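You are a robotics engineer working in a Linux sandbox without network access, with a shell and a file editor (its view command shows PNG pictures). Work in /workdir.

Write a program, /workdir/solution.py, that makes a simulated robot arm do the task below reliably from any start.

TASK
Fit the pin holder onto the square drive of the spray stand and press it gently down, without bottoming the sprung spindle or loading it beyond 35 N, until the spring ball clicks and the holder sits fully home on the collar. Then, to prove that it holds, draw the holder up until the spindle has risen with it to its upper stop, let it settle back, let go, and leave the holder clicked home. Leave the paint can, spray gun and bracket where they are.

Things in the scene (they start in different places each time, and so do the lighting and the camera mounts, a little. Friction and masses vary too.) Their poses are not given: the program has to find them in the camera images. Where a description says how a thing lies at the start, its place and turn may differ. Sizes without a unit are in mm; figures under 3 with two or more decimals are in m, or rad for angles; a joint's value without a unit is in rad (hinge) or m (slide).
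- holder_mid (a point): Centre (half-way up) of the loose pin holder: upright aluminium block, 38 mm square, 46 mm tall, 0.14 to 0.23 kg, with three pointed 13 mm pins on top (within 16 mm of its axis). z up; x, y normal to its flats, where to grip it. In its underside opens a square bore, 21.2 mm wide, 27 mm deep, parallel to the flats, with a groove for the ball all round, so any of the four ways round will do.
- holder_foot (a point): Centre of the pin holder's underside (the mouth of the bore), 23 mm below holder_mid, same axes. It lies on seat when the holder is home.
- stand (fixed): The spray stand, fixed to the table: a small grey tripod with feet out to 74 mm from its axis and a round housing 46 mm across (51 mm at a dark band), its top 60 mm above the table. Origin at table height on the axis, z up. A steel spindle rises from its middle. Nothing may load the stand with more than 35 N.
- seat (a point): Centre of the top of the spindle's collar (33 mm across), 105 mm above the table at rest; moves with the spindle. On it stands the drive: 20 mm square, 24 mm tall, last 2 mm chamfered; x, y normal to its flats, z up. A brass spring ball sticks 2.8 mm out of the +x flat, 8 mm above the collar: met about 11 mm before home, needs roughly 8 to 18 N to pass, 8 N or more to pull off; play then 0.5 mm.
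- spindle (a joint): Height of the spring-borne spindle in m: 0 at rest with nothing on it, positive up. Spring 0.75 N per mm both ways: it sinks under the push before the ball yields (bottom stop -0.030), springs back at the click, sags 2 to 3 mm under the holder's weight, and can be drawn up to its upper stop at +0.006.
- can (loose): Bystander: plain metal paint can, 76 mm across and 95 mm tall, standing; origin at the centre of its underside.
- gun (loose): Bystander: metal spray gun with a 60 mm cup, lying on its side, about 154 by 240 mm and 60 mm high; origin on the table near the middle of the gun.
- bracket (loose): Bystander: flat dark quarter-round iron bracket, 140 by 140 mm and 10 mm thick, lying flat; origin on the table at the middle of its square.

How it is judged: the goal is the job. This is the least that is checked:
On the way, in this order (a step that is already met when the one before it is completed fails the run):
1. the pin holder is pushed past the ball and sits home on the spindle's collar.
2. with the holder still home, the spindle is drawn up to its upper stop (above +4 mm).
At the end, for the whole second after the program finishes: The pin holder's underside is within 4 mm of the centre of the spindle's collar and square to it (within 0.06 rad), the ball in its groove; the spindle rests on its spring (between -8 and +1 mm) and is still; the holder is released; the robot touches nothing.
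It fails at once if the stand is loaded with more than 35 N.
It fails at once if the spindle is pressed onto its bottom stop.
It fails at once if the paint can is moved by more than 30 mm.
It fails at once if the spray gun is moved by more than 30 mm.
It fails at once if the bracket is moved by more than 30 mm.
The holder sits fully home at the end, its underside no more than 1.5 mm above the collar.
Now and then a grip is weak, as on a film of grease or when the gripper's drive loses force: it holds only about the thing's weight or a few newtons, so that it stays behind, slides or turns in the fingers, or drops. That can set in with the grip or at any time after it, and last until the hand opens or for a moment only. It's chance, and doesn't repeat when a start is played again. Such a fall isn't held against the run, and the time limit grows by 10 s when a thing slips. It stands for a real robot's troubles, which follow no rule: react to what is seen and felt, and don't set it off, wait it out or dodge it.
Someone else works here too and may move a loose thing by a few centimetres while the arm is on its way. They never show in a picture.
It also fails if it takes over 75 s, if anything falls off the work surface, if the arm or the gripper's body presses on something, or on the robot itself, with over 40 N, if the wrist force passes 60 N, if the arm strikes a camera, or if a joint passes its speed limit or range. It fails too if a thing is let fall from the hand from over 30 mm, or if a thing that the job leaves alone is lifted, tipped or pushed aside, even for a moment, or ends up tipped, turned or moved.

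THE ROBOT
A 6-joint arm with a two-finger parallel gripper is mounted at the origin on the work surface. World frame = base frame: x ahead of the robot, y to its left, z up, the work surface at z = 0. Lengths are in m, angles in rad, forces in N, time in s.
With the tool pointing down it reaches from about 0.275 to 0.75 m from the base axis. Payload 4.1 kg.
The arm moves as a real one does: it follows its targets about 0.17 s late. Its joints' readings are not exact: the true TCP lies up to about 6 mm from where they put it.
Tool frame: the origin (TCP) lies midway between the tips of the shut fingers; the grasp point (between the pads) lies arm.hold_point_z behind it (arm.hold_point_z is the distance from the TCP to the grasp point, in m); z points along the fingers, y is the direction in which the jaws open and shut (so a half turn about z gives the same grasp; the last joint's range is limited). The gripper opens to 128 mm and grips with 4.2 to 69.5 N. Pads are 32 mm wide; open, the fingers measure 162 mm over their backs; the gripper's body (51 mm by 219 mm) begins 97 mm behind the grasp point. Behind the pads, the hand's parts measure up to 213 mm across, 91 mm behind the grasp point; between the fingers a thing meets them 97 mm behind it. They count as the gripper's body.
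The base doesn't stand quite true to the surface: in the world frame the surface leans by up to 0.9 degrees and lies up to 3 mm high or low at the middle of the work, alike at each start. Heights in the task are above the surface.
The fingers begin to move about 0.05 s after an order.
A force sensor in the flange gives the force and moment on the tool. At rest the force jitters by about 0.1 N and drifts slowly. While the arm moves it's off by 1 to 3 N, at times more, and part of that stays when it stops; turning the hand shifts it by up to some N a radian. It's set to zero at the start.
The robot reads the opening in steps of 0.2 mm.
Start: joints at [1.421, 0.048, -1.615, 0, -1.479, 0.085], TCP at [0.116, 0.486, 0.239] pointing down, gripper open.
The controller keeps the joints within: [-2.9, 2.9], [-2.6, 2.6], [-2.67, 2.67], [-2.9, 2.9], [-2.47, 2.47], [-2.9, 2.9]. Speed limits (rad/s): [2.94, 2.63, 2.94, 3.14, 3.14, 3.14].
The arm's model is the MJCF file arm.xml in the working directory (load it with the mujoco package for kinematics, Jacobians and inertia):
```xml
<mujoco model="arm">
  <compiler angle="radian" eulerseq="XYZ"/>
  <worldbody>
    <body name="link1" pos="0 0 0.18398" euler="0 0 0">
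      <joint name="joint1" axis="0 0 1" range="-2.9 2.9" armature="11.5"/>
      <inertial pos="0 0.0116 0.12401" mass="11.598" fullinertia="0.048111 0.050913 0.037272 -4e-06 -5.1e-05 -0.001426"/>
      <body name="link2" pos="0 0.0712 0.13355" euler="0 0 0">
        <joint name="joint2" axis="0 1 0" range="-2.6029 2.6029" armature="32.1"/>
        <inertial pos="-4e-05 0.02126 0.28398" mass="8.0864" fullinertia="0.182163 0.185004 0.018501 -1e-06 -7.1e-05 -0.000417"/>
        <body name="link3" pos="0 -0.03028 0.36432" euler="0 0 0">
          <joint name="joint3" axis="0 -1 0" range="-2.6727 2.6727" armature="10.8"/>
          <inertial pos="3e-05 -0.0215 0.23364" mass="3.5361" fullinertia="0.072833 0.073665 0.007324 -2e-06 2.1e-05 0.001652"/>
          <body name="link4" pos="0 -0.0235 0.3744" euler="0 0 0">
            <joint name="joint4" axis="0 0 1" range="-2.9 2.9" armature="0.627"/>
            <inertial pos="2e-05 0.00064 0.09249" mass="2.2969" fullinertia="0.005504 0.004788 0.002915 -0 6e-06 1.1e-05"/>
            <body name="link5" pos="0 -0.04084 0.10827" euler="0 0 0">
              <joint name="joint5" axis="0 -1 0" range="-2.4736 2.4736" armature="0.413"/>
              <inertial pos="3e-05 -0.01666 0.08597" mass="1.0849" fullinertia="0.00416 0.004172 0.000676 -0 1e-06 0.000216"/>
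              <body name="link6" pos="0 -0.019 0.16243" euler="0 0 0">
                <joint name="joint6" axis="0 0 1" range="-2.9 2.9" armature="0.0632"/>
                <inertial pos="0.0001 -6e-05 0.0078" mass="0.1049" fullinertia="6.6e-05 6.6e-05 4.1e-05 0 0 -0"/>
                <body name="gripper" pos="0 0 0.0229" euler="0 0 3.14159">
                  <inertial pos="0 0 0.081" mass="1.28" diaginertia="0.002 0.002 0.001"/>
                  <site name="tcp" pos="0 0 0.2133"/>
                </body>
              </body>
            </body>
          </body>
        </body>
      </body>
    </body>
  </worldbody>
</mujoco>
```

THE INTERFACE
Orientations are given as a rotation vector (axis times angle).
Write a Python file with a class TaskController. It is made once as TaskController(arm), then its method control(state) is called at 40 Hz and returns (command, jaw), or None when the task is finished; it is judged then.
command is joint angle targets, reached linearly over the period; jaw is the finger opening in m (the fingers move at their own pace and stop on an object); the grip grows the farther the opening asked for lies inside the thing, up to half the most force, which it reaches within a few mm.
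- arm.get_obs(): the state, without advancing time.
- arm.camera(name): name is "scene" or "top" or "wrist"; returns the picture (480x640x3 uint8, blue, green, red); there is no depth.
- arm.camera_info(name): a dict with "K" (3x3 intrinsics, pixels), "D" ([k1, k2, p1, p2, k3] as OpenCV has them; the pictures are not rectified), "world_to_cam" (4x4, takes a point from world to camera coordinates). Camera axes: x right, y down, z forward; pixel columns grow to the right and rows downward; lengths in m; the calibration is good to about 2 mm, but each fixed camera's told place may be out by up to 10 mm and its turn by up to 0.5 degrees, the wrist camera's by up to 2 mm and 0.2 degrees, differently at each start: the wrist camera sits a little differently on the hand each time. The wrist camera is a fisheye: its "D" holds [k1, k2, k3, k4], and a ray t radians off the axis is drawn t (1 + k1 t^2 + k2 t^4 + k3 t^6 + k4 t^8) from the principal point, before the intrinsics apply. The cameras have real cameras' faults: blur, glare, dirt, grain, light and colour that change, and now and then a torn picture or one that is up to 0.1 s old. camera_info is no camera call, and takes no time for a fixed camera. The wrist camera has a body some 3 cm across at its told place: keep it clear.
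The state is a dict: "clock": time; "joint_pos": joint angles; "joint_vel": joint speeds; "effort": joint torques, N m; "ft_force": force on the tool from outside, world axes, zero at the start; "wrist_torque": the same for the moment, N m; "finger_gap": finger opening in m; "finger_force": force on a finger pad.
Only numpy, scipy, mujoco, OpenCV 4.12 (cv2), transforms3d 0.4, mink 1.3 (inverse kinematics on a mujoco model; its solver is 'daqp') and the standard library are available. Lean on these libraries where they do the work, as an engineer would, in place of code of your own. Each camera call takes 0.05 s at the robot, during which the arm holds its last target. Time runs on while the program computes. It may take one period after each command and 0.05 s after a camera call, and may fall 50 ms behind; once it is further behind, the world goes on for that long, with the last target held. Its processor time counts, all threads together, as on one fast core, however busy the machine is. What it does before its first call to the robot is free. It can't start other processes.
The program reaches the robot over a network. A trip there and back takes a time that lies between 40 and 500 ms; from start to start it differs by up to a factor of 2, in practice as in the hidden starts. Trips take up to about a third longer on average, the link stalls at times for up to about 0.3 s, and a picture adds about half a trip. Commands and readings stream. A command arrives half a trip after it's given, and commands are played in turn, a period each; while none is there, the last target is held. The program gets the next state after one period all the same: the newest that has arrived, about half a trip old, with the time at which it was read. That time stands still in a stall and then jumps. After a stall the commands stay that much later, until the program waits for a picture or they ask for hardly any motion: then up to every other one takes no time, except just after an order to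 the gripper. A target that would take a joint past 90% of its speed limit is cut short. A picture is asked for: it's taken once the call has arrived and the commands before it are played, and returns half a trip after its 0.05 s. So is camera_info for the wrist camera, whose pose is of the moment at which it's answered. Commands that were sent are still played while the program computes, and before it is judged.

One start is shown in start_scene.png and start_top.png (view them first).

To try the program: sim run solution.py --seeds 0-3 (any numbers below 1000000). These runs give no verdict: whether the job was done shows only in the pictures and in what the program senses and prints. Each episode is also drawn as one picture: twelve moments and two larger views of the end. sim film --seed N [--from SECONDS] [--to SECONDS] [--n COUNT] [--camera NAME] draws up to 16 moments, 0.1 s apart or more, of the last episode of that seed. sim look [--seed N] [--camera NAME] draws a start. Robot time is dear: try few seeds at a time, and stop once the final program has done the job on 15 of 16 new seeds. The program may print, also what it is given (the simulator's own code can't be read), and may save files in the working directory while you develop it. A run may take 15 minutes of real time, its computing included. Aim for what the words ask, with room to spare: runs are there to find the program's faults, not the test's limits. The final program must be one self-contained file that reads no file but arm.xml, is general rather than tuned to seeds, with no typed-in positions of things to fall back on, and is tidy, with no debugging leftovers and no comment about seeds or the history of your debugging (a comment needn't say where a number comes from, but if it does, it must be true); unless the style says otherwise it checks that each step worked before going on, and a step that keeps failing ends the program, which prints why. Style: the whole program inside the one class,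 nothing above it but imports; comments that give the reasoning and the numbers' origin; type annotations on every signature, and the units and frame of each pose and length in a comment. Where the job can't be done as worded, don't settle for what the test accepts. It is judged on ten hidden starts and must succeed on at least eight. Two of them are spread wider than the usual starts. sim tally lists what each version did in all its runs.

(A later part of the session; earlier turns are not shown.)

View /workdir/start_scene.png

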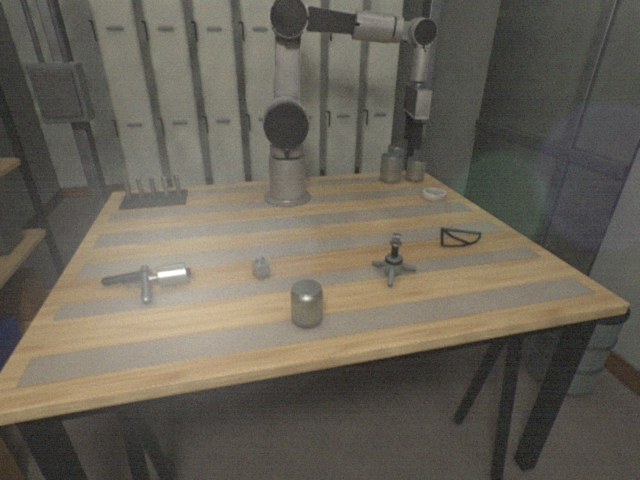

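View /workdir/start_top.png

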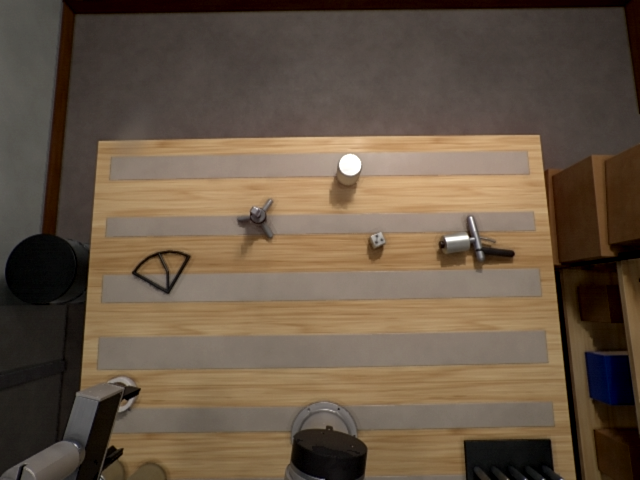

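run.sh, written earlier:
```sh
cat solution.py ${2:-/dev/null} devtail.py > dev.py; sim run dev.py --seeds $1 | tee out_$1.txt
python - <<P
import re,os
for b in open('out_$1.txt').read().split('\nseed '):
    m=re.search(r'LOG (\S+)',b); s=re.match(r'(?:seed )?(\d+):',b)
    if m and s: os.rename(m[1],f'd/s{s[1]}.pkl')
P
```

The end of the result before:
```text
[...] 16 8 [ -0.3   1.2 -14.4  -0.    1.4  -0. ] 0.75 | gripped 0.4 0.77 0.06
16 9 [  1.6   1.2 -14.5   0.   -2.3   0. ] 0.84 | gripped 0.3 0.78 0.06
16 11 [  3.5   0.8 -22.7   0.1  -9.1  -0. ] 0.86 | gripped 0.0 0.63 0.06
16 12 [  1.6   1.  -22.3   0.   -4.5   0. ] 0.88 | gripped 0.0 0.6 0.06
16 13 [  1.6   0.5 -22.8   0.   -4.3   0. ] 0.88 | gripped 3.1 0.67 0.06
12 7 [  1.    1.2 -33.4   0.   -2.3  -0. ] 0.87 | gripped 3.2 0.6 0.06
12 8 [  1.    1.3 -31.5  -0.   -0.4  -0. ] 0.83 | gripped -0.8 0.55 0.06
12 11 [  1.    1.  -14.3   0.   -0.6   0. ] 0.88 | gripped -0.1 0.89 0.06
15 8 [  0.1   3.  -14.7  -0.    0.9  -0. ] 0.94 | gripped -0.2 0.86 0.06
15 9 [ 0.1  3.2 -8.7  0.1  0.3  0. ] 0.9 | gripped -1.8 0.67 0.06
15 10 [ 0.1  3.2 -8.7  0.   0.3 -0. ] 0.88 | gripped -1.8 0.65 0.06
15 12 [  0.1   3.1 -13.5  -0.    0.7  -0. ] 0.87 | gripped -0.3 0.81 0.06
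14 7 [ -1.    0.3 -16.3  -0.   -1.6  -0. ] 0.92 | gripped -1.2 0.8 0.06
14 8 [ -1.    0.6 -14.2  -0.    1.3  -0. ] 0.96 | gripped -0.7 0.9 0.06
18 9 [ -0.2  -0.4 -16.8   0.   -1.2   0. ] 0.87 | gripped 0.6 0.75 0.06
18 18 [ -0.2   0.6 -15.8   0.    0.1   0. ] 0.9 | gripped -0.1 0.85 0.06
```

```bash
cd /workdir; sed -i 's/\.0383/.0395/' fA.py; sed -i 's/1.35<s.state\[.clock.\]-s.t0<1.7/1.25<s.state["clock"]-s.t0<1.45/' fC.py; bash run.sh 16 fD.py; bash run.sh 19 fA.py; bash run.sh 20,22 fC.py
```

```text
seed 16: ran (52.93 s, 0.38 s of it while the program computed)
  peaks (forces smoothed over 0.04 s; joint_speed as a share of its limit): {'wrist_N': 15.83, 'joint_speed': 0.64}; upsets: ['holder was moved 20 mm at 1.6 s']
  printed:
    3.6   fit FREE 0.85 [586.9, -201.5, -1.2, 107.8, -0.1, 0.3] 0.90
    6.9   fit FREE 0.90 [587.2, -201.4, -0.8, -12.3, -0.0, 0.6] 0.49
    6.9 seat [586.8, -202.6, 104.2, -12.3, 0.0, 0.0] -0.0008
    9.3   fit STANDING 0.98 [524.6, 218.5, -0.8, 3.5, 0.0, 0.0] 0.77
    12.0   fit STANDING 0.86 [525.4, 215.4, -0.8, 94.6, -0.0, -0.0] 0.80
    14.3   fit STANDING 0.79 [525.9, 215.0, -0.8, 94.9, -0.0, 0.0] 0.75
    15.4   fit GRIPPED 0.95 [0.8, 0.8, -16.0, -0.0, -0.0, 0.0] 
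    18.0   fit GRIPPED 0.94 [0.8, 1.2, -16.0, -0.1, -0.0, -0.0] 
    23.9   fit GRIPPED 0.64 [-0.6, 1.5, -16.0, -0.0, -0.0, 0.0] 
    23.9   fit SLID 0.80 [0.8, 2.1, 1.1, -0.0, -2.8, -0.0] 0.51
    23.9   fit SLID 0.80 [0.8, 2.1, 1.1, -0.0, -2.8, -0.0] 
    23.9   fit SLID 0.80 [0.8, 2.1, 1.1, -0.0, -2.8, -0.0] 
    23.9   fit SLID 0.76 [2.7, 2.2, 2.7, 0.0, -4.2, -0.0] 0.61
    23.9   fit SLID 0.76 [2.7, 2.2, 2.7, 0.0, -4.2, -0.0] 
    23.9   fit SLID 0.68 [2.7, 0.9, 2.7, -0.0, -4.1, 0.0] 
    Attempt 1 failed: the holder slid in the fingers as it was pressed.
    23.9 _recover
    24.6   fit GRIPPED 0.76 [0.7, 2.0, 1.1, -0.0, -2.8, -0.0] 
    25.3   fit ON_AXIS 0.70 [585.1, -202.3, 114.2, -11.8, 0.1, 0.0] 
    25.3 _regrip
    27.6   fit GRIPPED 0.62 [0.2, 1.2, -15.8, -0.0, 0.0, 0.0] 
    27.6   fit SLID 0.64 [0.1, 1.7, -28.2, 0.0, 2.5, -0.0] 0.40
    27.6   fit SLID 0.51 [0.1, 0.6, 12.1, 0.0, 1.5, -0.0] 
    27.6   fit SLID 0.73 [0.1, 0.6, -19.7, 0.0, -4.5, -0.0] 
    27.6   fit SLID 0.83 [-9.3, 1.1, -3.8, 0.0, 22.9, -0.0] 0.55
    27.6   fit SLID 0.83 [-9.3, 1.1, -3.7, 0.0, 23.0, -0.0] 
    27.6   fit SLID 0.83 [3.9, 1.3, -15.7, 0.0, -7.0, 0.0] 
    29.8   fit GRIPPED 0.39 [3.8, 1.0, -15.7, 0.1, -7.0, 0.0] 
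    29.8   fit SLID 0.63 [0.5, 1.8, -18.5, -0.0, 2.4, -0.0] 0.44
    29.8   fit SLID 0.65 [0.5, 0.8, -9.2, 0.0, -3.9, 0.0] 
    29.8   fit SLID 0.61 [0.5, 1.0, -23.7, 0.0, 0.3, 0.0] 
    29.8   fit SLID 0.85 [4.3, 1.4, -5.8, 0.0, -6.9, 0.0] 0.57
    29.8   fit SLID 0.85 [4.3, 1.4, -5.8, 0.0, -6.9, 0.0] 
    29.8   fit SLID 0.79 [-10.7, 1.0, 5.4, 0.0, 25.2, 0.0] 
    Attempt 2 failed: the holder slid in the fingers as it was pressed.
    29.8 _recover
    30.6   fit GRIPPED 0.89 [4.4, 1.4, -5.8, 0.0, -6.9, 0.0] 
    31.4   fit ON_AXIS 0.70 [585.2, -202.4, 114.3, -12.0, 0.2, 0.0] 
    31.4 _regrip
    33.2   fit GRIPPED 0.65 [-0.1, 1.4, -16.2, -0.0, 0.0, 0.0] 
    33.2   fit SLID 0.66 [-0.1, 1.8, -28.1, -0.0, 2.7, -0.0] 0.43
    33.2   fit SLID 0.54 [-0.1, 0.5, 11.6, -0.0, 1.5, -0.0] 
    33.2   fit SLID 0.52 [-0.1, 0.9, 10.5, 0.0, -1.2, -0.0] 
    33.2   fit SLID 0.78 [-9.5, 1.1, -3.8, 0.0, 23.2, -0.0] 0.60
    33.2   fit SLID 0.90 [-9.5, 1.4, -7.8, 0.0, 20.2, -0.0] 
    33.2   fit SLID 0.90 [3.8, 1.3, -16.3, 0.0, -7.3, 0.0] 
    Attempt 3 failed: the ball did not yield.
    37.7 _recover
    39.7   fit GRIPPED 0.91 [3.7, 1.3, -16.3, 0.1, -7.3, 0.0] 
    41.9   fit ON_AXIS 0.74 [584.9, -202.2, 108.7, -11.8, -0.0, -0.0] 
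    41.9 _regrip
    43.4   fit GRIPPED 0.54 [0.7, 1.3, -16.2, -0.0, -0.0, -0.0] 
    43.4   fit SLID 0.64 [0.1, 0.9, -18.5, -0.0, -1.4, -0.0] 0.41
    43.4   fit SLID 0.54 [0.0, 1.2, 8.8, 0.0, 1.5, -0.0] 
    43.4   fit SLID 0.69 [0.0, 1.9, -25.1, -0.0, 3.5, -0.0] 
    43.4   fit SLID 0.84 [-9.4, 1.2, -6.9, 0.0, 21.6, -0.0] 0.78
    43.4   fit SLID 0.84 [-9.4, 1.1, -6.8, 0.0, 21.7, -0.0] 
    43.4   fit SLID 0.87 [2.0, 1.0, -17.1, -0.0, -3.0, -0.0] 
    45.3   fit GRIPPED 0.71 [-0.3, 1.0, -16.2, -0.0, -0.0, -0.0] 
    45.3 PRESS peak 5.40 side 3.69 home 0.0015 seat shift [-7.18  0.07]
    49.6 DRAW peak -6.12 side 3.27 top 0.0076 level 0.0018
    50.4   fit ON_AXIS 0.71 [585.9, -201.7, 100.8, -12.5, -0.0, -0.1] 
    51.5 END [1.1, 0.6, -3.4, -0.1, -0.0, -0.1]
    Done: the holder is clicked home and held the pull to the upper stop.
    LOG d/r_11720.pkl
seed 16 drawn, picture: /workdir/pics/film_21_16.png
1 run
seed 19: ran (63.33 s, 0.28 s of it while the program computed)
  peaks (forces smoothed over 0.04 s; joint_speed as a share of its limit): {'wrist_N': 17.06, 'joint_speed': 0.6}
  printed:
    3.3   fit FREE 0.83 [536.7, -119.6, 0.6, 84.7, -1.1, -0.6] 0.90
    6.9   fit FREE 0.86 [537.1, -121.0, -1.1, -35.3, -0.1, -0.1] 0.44
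    6.9 seat [537.0, -120.7, 103.9, -35.3, 0.0, 0.0] -0.0011
    9.4   fit STANDING 0.95 [503.5, 331.7, -1.1, -35.6, -0.0, 0.0] 0.81
    11.6   fit STANDING 0.90 [503.0, 330.1, -1.1, 56.8, -0.0, 0.0] 0.85
    13.7   fit STANDING 0.77 [502.8, 330.2, -1.1, 54.7, -0.0, -0.0] 0.81
    14.9   fit GRIPPED 0.82 [-0.3, 1.5, -16.3, 0.0, -0.0, 0.0] 
    17.5   fit GRIPPED 0.90 [-1.0, 1.4, -16.3, 0.0, -0.0, 0.0] 
    23.4   fit GRIPPED 0.62 [0.3, 2.0, -16.3, 0.0, -0.0, 0.0] 
    23.4   fit SLID 0.85 [-1.0, 1.9, -8.8, 0.0, -4.3, 0.0] 0.50
    23.4   fit SLID 0.88 [-1.0, 1.9, -8.8, 0.0, -4.3, 0.0] 
    23.4   fit SLID 0.85 [-1.0, 1.9, -8.7, 0.0, -4.3, 0.0] 
    23.4   fit SLID 0.93 [0.9, 2.2, -6.6, 0.0, -5.4, -0.0] 0.61
    23.4   fit SLID 0.81 [4.7, 1.9, -5.0, 0.0, -11.4, 0.0] 
    23.4   fit SLID 0.93 [0.9, 2.2, -6.6, 0.0, -5.4, -0.0] 
    Attempt 1 failed: the holder slid in the fingers as it was pressed.
    23.4 _recover
    24.2   fit GRIPPED 0.96 [0.9, 2.1, -6.6, 0.0, -5.4, -0.0] 
    25.0   fit ON_AXIS 0.69 [537.5, -121.0, 105.8, -34.0, 0.3, 0.0] 
    25.0 _regrip
    26.7   fit GRIPPED 0.61 [0.2, 1.9, -16.2, 0.1, -0.0, 0.0] 
    26.7   fit SLID 0.75 [-0.0, 1.7, -8.9, 0.0, -4.7, -0.0] 0.44
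    26.7   fit SLID 0.73 [-0.0, 1.7, -8.8, 0.0, -4.6, -0.0] 
    26.7   fit SLID 0.73 [-0.0, 1.7, -8.8, 0.0, -4.6, -0.0] 
    26.7   fit SLID 0.83 [5.6, 2.2, -5.2, 0.0, -11.8, -0.0] 0.52
    26.7   fit SLID 0.80 [5.6, 2.2, -5.2, 0.0, -11.8, -0.0] 
    26.7   fit SLID 0.80 [5.6, 2.2, -5.2, 0.0, -11.8, -0.0] 
    Attempt 2 failed: the ball did not yield.
    31.3 _recover
    33.2   fit GRIPPED 0.90 [0.1, 2.1, -8.9, 0.1, -4.7, -0.0] 
    34.4   fit ON_AXIS 0.60 [536.7, -121.0, 110.4, -36.2, -0.3, 0.2] 
    34.4 _regrip
    36.2   fit GRIPPED 0.61 [-0.0, 1.8, -16.1, 0.0, -0.0, 0.0] 
    36.2   fit SLID 0.87 [0.1, 1.4, -20.0, -0.0, -4.5, -0.0] 0.52
    36.2   fit SLID 0.87 [0.1, 1.4, -20.1, -0.0, -4.6, -0.0] 
    36.2   fit SLID 0.87 [0.0, 1.4, -20.1, -0.0, -4.6, -0.0] 
    36.2   fit SLID 0.95 [1.9, 1.6, -17.7, -0.0, -5.6, -0.0] 0.62
    36.2   fit SLID 0.95 [1.9, 1.5, -17.8, -0.0, -5.6, -0.0] 
    36.2   fit SLID 0.95 [1.9, 1.6, -17.7, -0.0, -5.6, -0.0] 
    40.6   fit GRIPPED 0.60 [-0.1, 1.9, -16.1, 0.0, -0.0, 0.0] 
    40.6   fit SLID 0.87 [0.0, 1.6, -18.3, 0.0, -2.3, -0.0] 0.54
    40.6   fit SLID 0.87 [0.0, 1.6, -18.3, 0.0, -2.3, -0.0] 
    40.6   fit SLID 0.87 [0.0, 1.6, -18.4, 0.0, -2.4, -0.0] 
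    40.6   fit SLID 0.88 [1.9, 1.8, -17.4, 0.0, -5.4, -0.0] 0.60
    40.6   fit SLID 0.87 [1.9, 2.0, -15.6, 0.0, -3.2, 0.0] 
    40.6   fit SLID 0.87 [0.0, 1.6, -18.3, 0.0, -2.3, -0.0] 
    40.6 PRESS peak 19.30 side 4.94 home 0.0055 seat shift [-0.05 -2.37]
    Attempt 3 failed: the holder did not draw the spindle to its stop.
    49.2 _recover
    49.7   fit GRIPPED 0.55 [1.0, 2.4, -16.1, -0.0, -0.0, -0.0] 
    49.7   fit SLID 0.90 [0.0, 1.8, -32.4, 0.0, 0.6, -0.0] 0.64
    49.7   fit SLID 0.90 [0.0, 1.8, -32.3, 0.0, 0.7, -0.0] 
    49.7   fit SLID 0.93 [0.0, 1.7, -32.5, 0.0, 0.5, -0.0] 
    49.7   fit SLID 0.90 [0.0, 1.8, -32.4, 0.0, 0.6, -0.0] 0.61
    49.7   fit SLID 0.90 [0.0, 1.8, -32.3, 0.0, 0.7, -0.0] 
    49.7   fit SLID 0.93 [0.0, 1.7, -32.5, 0.0, 0.5, -0.0] 
    50.5   fit ON_AXIS 0.90 [536.5, -121.6, 102.4, -34.4, 0.1, -0.3] 
    50.5 _regrip
    52.4   fit GRIPPED 0.89 [-0.1, 1.4, -16.0, 0.1, 0.0, 0.0] 
    53.6   fit GRIPPED 0.90 [-0.1, 1.5, -16.0, 0.1, 0.0, 0.0] 
    53.6 PRESS peak 6.30 side 4.37 home 0.0015 seat shift [ 0.24 -0.83]
    60.0 DRAW peak -8.05 side 4.05 top 0.0091 level 0.0015
    60.8   fit ON_AXIS 0.88 [537.0, -121.4, 103.4, -35.2, -0.3, -0.0] 
    61.9 END [0.2, 0.2, -0.6, 0.1, -0.3, -0.0]
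    Done: the holder is clicked home and held the pull to the upper stop.
    LOG d/r_26354.pkl
seed 19 drawn, picture: /workdir/pics/film_22_19.png
1 run
seed 20: ran (69.78 s, 0.66 s of it while the program computed)
  peaks (forces smoothed over 0.04 s; joint_speed as a share of its limit): {'wrist_N': 10.44, 'joint_speed': 0.71}; upsets: ['holder was moved 26 mm at 1.4 s']
  printed:
    3.2   fit FREE 0.89 [430.0, -243.7, -1.7, 2.3, 0.9, 0.8] 0.89
    6.1   fit FREE 0.86 [429.9, -244.5, 0.3, 2.1, 0.4, -0.0] 0.34
    6.1 seat [430.9, -244.4, 105.3, 2.1, 0.0, 0.0] 0.0003
    8.6   fit STANDING 0.92 [422.7, 277.3, 0.3, -96.8, -0.0, -0.0] 0.69
    10.9   fit STANDING 0.89 [424.4, 274.8, 0.3, 83.0, -0.0, 0.0] 0.72
    13.0   fit STANDING 0.84 [424.7, 274.8, 0.3, 81.8, -0.0, -0.0] 0.74
    14.1   fit GRIPPED 0.82 [0.8, 0.5, -16.0, 0.0, -0.0, 0.0] 
    Attempt 1 failed: the holder dropped out of the fingers.
    17.0 _recover
    18.2   fit ON_AXIS 0.43 [430.6, -243.7, 102.5, 3.3, 0.1, -0.1] 
    18.4   fit ON_AXIS 0.40 [430.6, -243.7, 102.6, 2.9, 0.1, -0.1] 
    18.6   fit ON_AXIS 0.42 [430.2, -243.6, 113.1, 4.0, -0.2, -0.1] 
    20.6   fit STANDING 0.62 [481.3, 155.5, 0.3, 30.5, -0.0, 0.0] 0.57
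    20.6   fit STANDING 0.95 [454.9, 140.8, 0.3, -151.6, -0.0, -0.0] 0.84
    22.4   fit STANDING 0.74 [452.0, 138.5, 0.3, 29.6, 0.0, 0.0] 0.51
    22.4   fit STANDING 0.94 [454.8, 140.4, 0.3, 28.0, 0.0, 0.0] 0.82
    22.4 _stand_up
    Attempt 2 failed: the fingers got no firm grip on two flats.
    27.1 _recover
    31.1   fit STANDING 0.51 [476.2, 161.6, 0.3, 49.9, 0.0, 0.0] 0.48
    31.1   fit STANDING 0.94 [453.5, 141.2, 0.3, -150.1, -0.0, -0.0] 0.76
    31.1 _stand_up
    46.2   fit STANDING 0.98 [324.2, 28.4, 0.3, 9.6, -0.0, -0.0] 0.66
    46.2   fit STANDING 0.78 [319.7, 28.1, 0.3, -172.3, 0.0, -0.0] 0.75
    48.3   fit STANDING 0.89 [323.1, 26.3, 0.3, 11.6, 0.0, 0.0] 0.74
    50.2   fit STANDING 0.92 [323.2, 25.9, 0.3, 11.3, 0.0, 0.0] 0.71
    51.3   fit GRIPPED 0.95 [0.1, 0.7, -16.1, -0.0, -0.0, -0.0] 
    53.5   fit GRIPPED 0.91 [0.0, 0.7, -16.1, -0.0, -0.0, -0.0] 
    60.0   fit GRIPPED 0.84 [-0.1, 0.6, -16.1, -0.0, -0.0, -0.0] 
    60.0 PRESS peak 12.17 side 5.66 home -0.0001 seat shift [-0.57 -0.64]
    66.5 DRAW peak -7.28 side 3.05 top 0.0076 level -0.0003
    67.3   fit ON_AXIS 0.80 [430.6, -244.9, 103.1, 1.3, -0.2, -0.0] 
    68.4 END [0.3, 0.2, -2.2, -0.8, -0.2, -0.0]
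    Done: the holder is clicked home and held the pull to the upper stop.
    LOG d/r_13119.pkl
seed 22: stopped at 23.70 s: the force at the wrist passed 60 N (23.7 s, 0.4 s of it while the program computed)
  peaks (forces smoothed over 0.04 s; joint_speed as a share of its limit): {'wrist_N': 60.95, 'joint_speed': 0.65}
  printed:
    3.3   fit FREE 0.87 [592.1, -81.2, -3.9, 12.6, 0.2, -0.0] 0.93
    6.7   fit FREE 0.89 [591.9, -80.9, -1.6, 12.5, -0.1, 0.8] 0.30
    6.7 seat [592.1, -82.8, 103.4, 12.5, 0.0, 0.0] -0.0016
    8.9   fit STANDING 0.99 [485.8, 211.2, -1.6, 45.1, -0.0, 0.0] 0.72
    10.9   fit STANDING 0.95 [485.6, 210.2, -1.6, 45.8, 0.0, 0.0] 0.79
    13.0   fit STANDING 0.90 [485.1, 209.9, -1.6, 46.1, 0.0, 0.0] 0.84
    14.1   fit GRIPPED 0.93 [-0.6, 0.3, -16.1, 0.0, -0.0, 0.0] 
    Attempt 1 failed: the holder dropped out of the fingers.
    16.3 _recover
    17.5   fit ON_AXIS 0.48 [592.5, -82.8, 122.1, 12.9, 0.1, 0.1] 
    17.7   fit ON_AXIS 0.49 [592.5, -82.9, 122.0, 12.8, 0.1, 0.1] 
    17.9   fit ON_AXIS 0.50 [591.8, -82.5, 107.5, 12.9, -0.1, -0.0] 
    19.6   fit STANDING 0.83 [561.4, 6.5, -1.6, 72.8, -0.0, 0.0] 0.59
    19.6   fit STANDING 0.98 [560.3, 7.3, -1.6, 162.6, -0.0, -0.0] 0.87
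    19.6 _stand_up
seed 20 drawn, picture: /workdir/pics/film_24_20.png
seed 22 drawn, picture: /workdir/pics/film_24_22.png
2 run
```

```bash
cd /workdir; sim film --seed 22 --from 20.5 --to 23.7 --n 8; sim film --seed 20 --from 25 --to 46 --n 16; python - <<'E'
import pickle,cv2,numpy as np
L,P,F,N,_=pickle.load(open('d/s19.pkl','rb'));o=[]
first={}
for f in F:first.setdefault(f[0],f)
for i in range(7,19):
    if i not in first: continue
    z=6;im=cv2.resize(P[i][1][235:335,295:375],None,fx=z*.8,fy=z*.8,interpolation=cv2.INTER_CUBIC)
    for a,b in (first[i][1]-(294.5,234.5))*z*.8:
        a,b=a+.3*(b-a),b+.3*(a-b);cv2.line(im,tuple(a.astype(int)),tuple(b.astype(int)),(0,0,255),1)
    cv2.putText(im,f'{P[i][0]:.1f} {first[i][2]:.2f}',(5,20),0,.6,(255,0,0));o.append(im)
cv2.imwrite('m.png',np.vstack([np.hstack(o[:5]),np.hstack(o[5:10])]))
L=pickle.load(open('d/s20.pkl','rb'))[0]
for l in L:
    if 25.3<l['clock']<27.2: print(round(l['clock'],2),l['finger_gap'],round(l['finger_force'],1),end=' | ')
E
ls -t pics | head -3
```

View /workdir/m.png

```text
picture: /workdir/pics/part_0_22.png
picture: /workdir/pics/part_1_20.png
25.31 0.061944 0.0 | 25.33 0.061944 0.0 | 25.36 0.061944 0.0 | 25.38 0.061944 0.0 | 25.41 0.061944 0.0 | 25.43 0.061944 0.0 | 25.46 0.061944 0.0 | 25.48 0.061944 0.0 | 25.51 0.061944 0.0 | 25.53 0.061944 0.0 | 25.56 0.061944 0.0 | 25.58 0.061944 0.0 | 25.6 0.061944 0.0 | 25.63 0.061944 0.0 | 25.66 0.061944 0.0 | 25.68 0.061944 0.0 | 25.71 0.061944 0.0 | 25.73 0.061944 0.0 | 25.76 0.061944 0.0 | 25.78 0.061944 0.0 | 25.81 0.061944 0.0 | 25.83 0.061944 0.0 | 25.86 0.061944 0.0 | 25.88 0.061944 0.0 | 25.91 0.061944 0.0 | 25.93 0.061944 0.0 | 25.96 0.061944 0.0 | 25.98 0.061944 0.0 | 26.01 0.061944 0.0 | 26.03 0.061944 0.0 | 26.06 0.061944 0.0 | 26.08 0.061944 0.0 | 26.11 0.061944 0.0 | 26.13 0.061944 0.0 | 26.16 0.061944 0.0 | 26.18 0.061944 0.0 | 26.21 0.061944 0.0 | 26.23 0.061944 0.0 | 26.26 0.061944 0.0 | 26.28 0.061944 0.0 | 26.31 0.061944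 0.0 | 26.33 0.061944 0.0 | 26.36 0.061944 0.0 | 26.38 0.061944 0.0 | 26.41 0.061944 0.0 | 26.43 0.061944 0.0 | 26.46 0.061944 0.0 | 26.48 0.061944 0.0 | 26.51 0.061944 0.0 | 26.53 0.061944 0.0 | 26.56 0.061944 0.0 | 26.58 0.061944 0.0 | 26.61 0.061944 0.0 | 26.63 0.061944 0.0 | 26.66 0.061944 0.0 | 26.68 0.061944 0.0 | 26.71 0.061944 0.0 | 26.73 0.061944 0.0 | 26.76 0.061944 0.0 | 26.78 0.061944 0.0 | 26.81 0.061944 0.0 | 26.83 0.061944 0.0 | 26.86 0.061944 0.0 | 26.88 0.061944 0.0 | 26.91 0.060552 0.0 | 26.93 0.057304 0.0 | 26.96 0.05336 0.0 | 26.98 0.048952 0.0 | 27.01 0.04408 0.7 | 27.03 0.0406 32.1 | 27.06 0.0406 31.9 | 27.08 0.0406 31.9 | 27.11 0.0406 31.9 | 27.13 0.0406 31.9 | 27.16 0.0406 31.9 | 27.18 0.0406 31.9 | part_1_20.png
part_0_22.png
film_24_22.png
```

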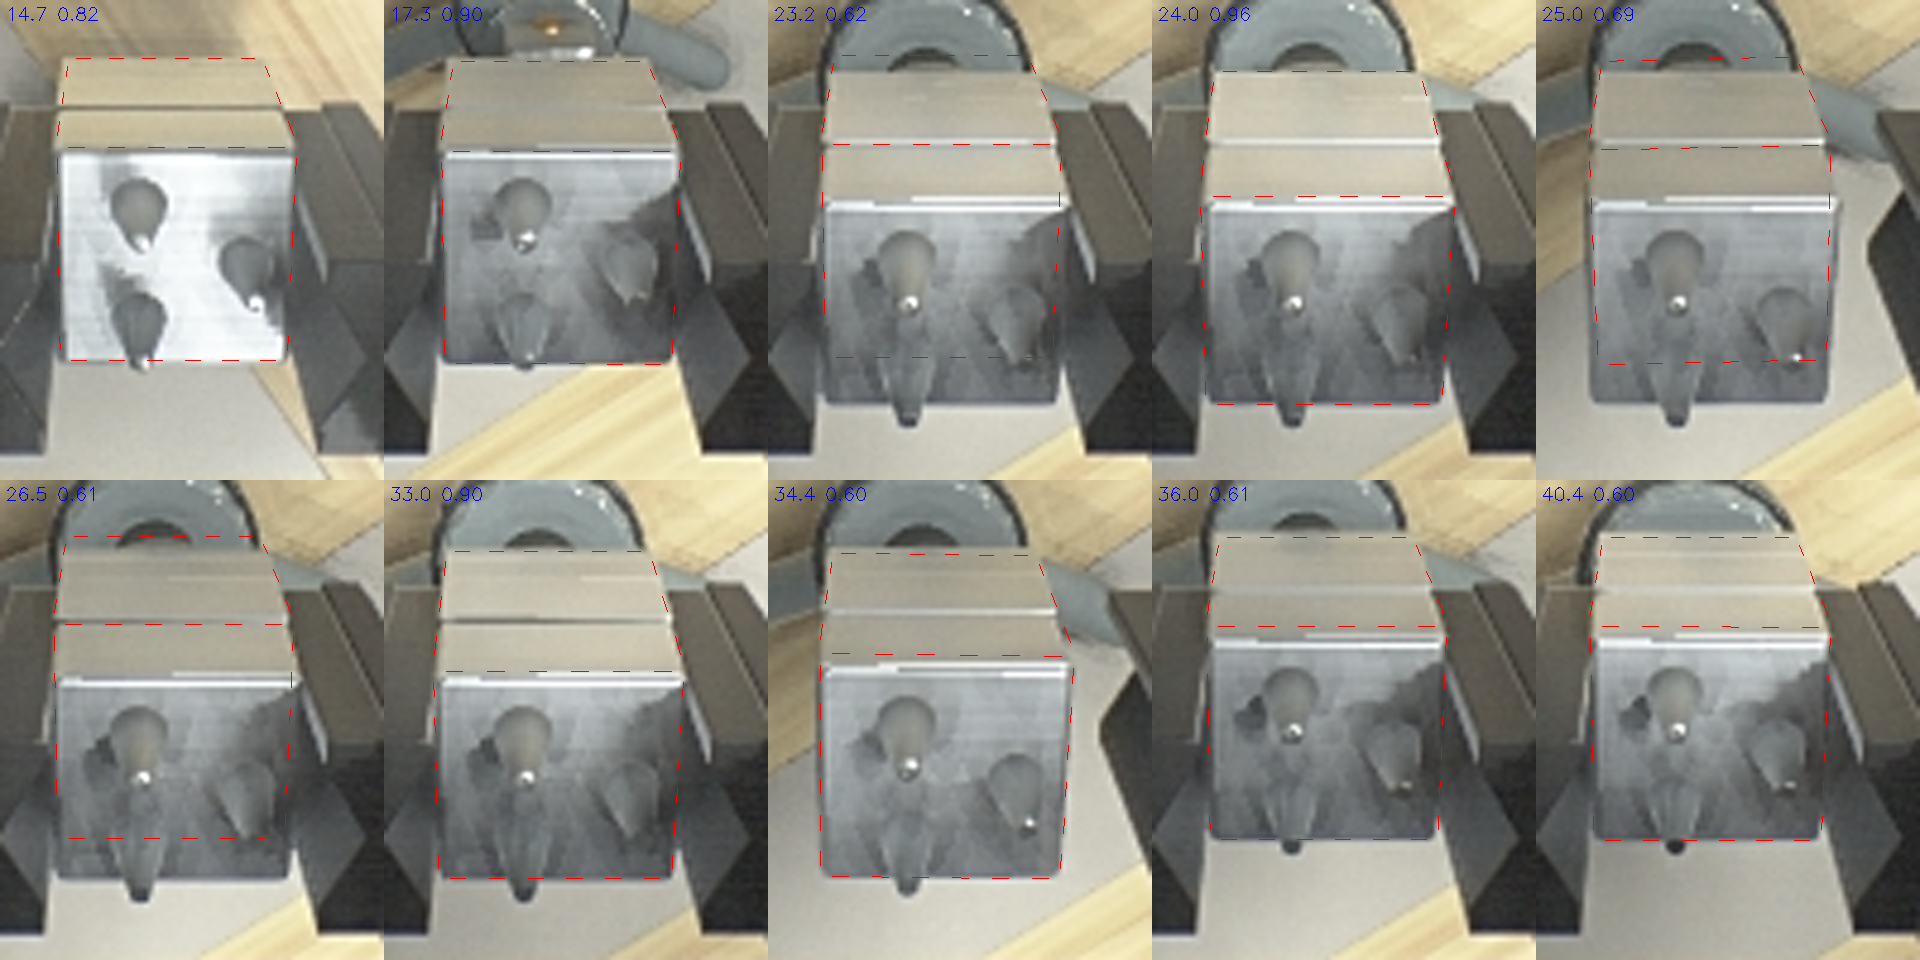

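View /workdir/pics/part_0_22.png

View /workdir/pics/part_1_20.png

```bash
cd /workdir; python ana.py f 19
```

View /workdir/m2.png

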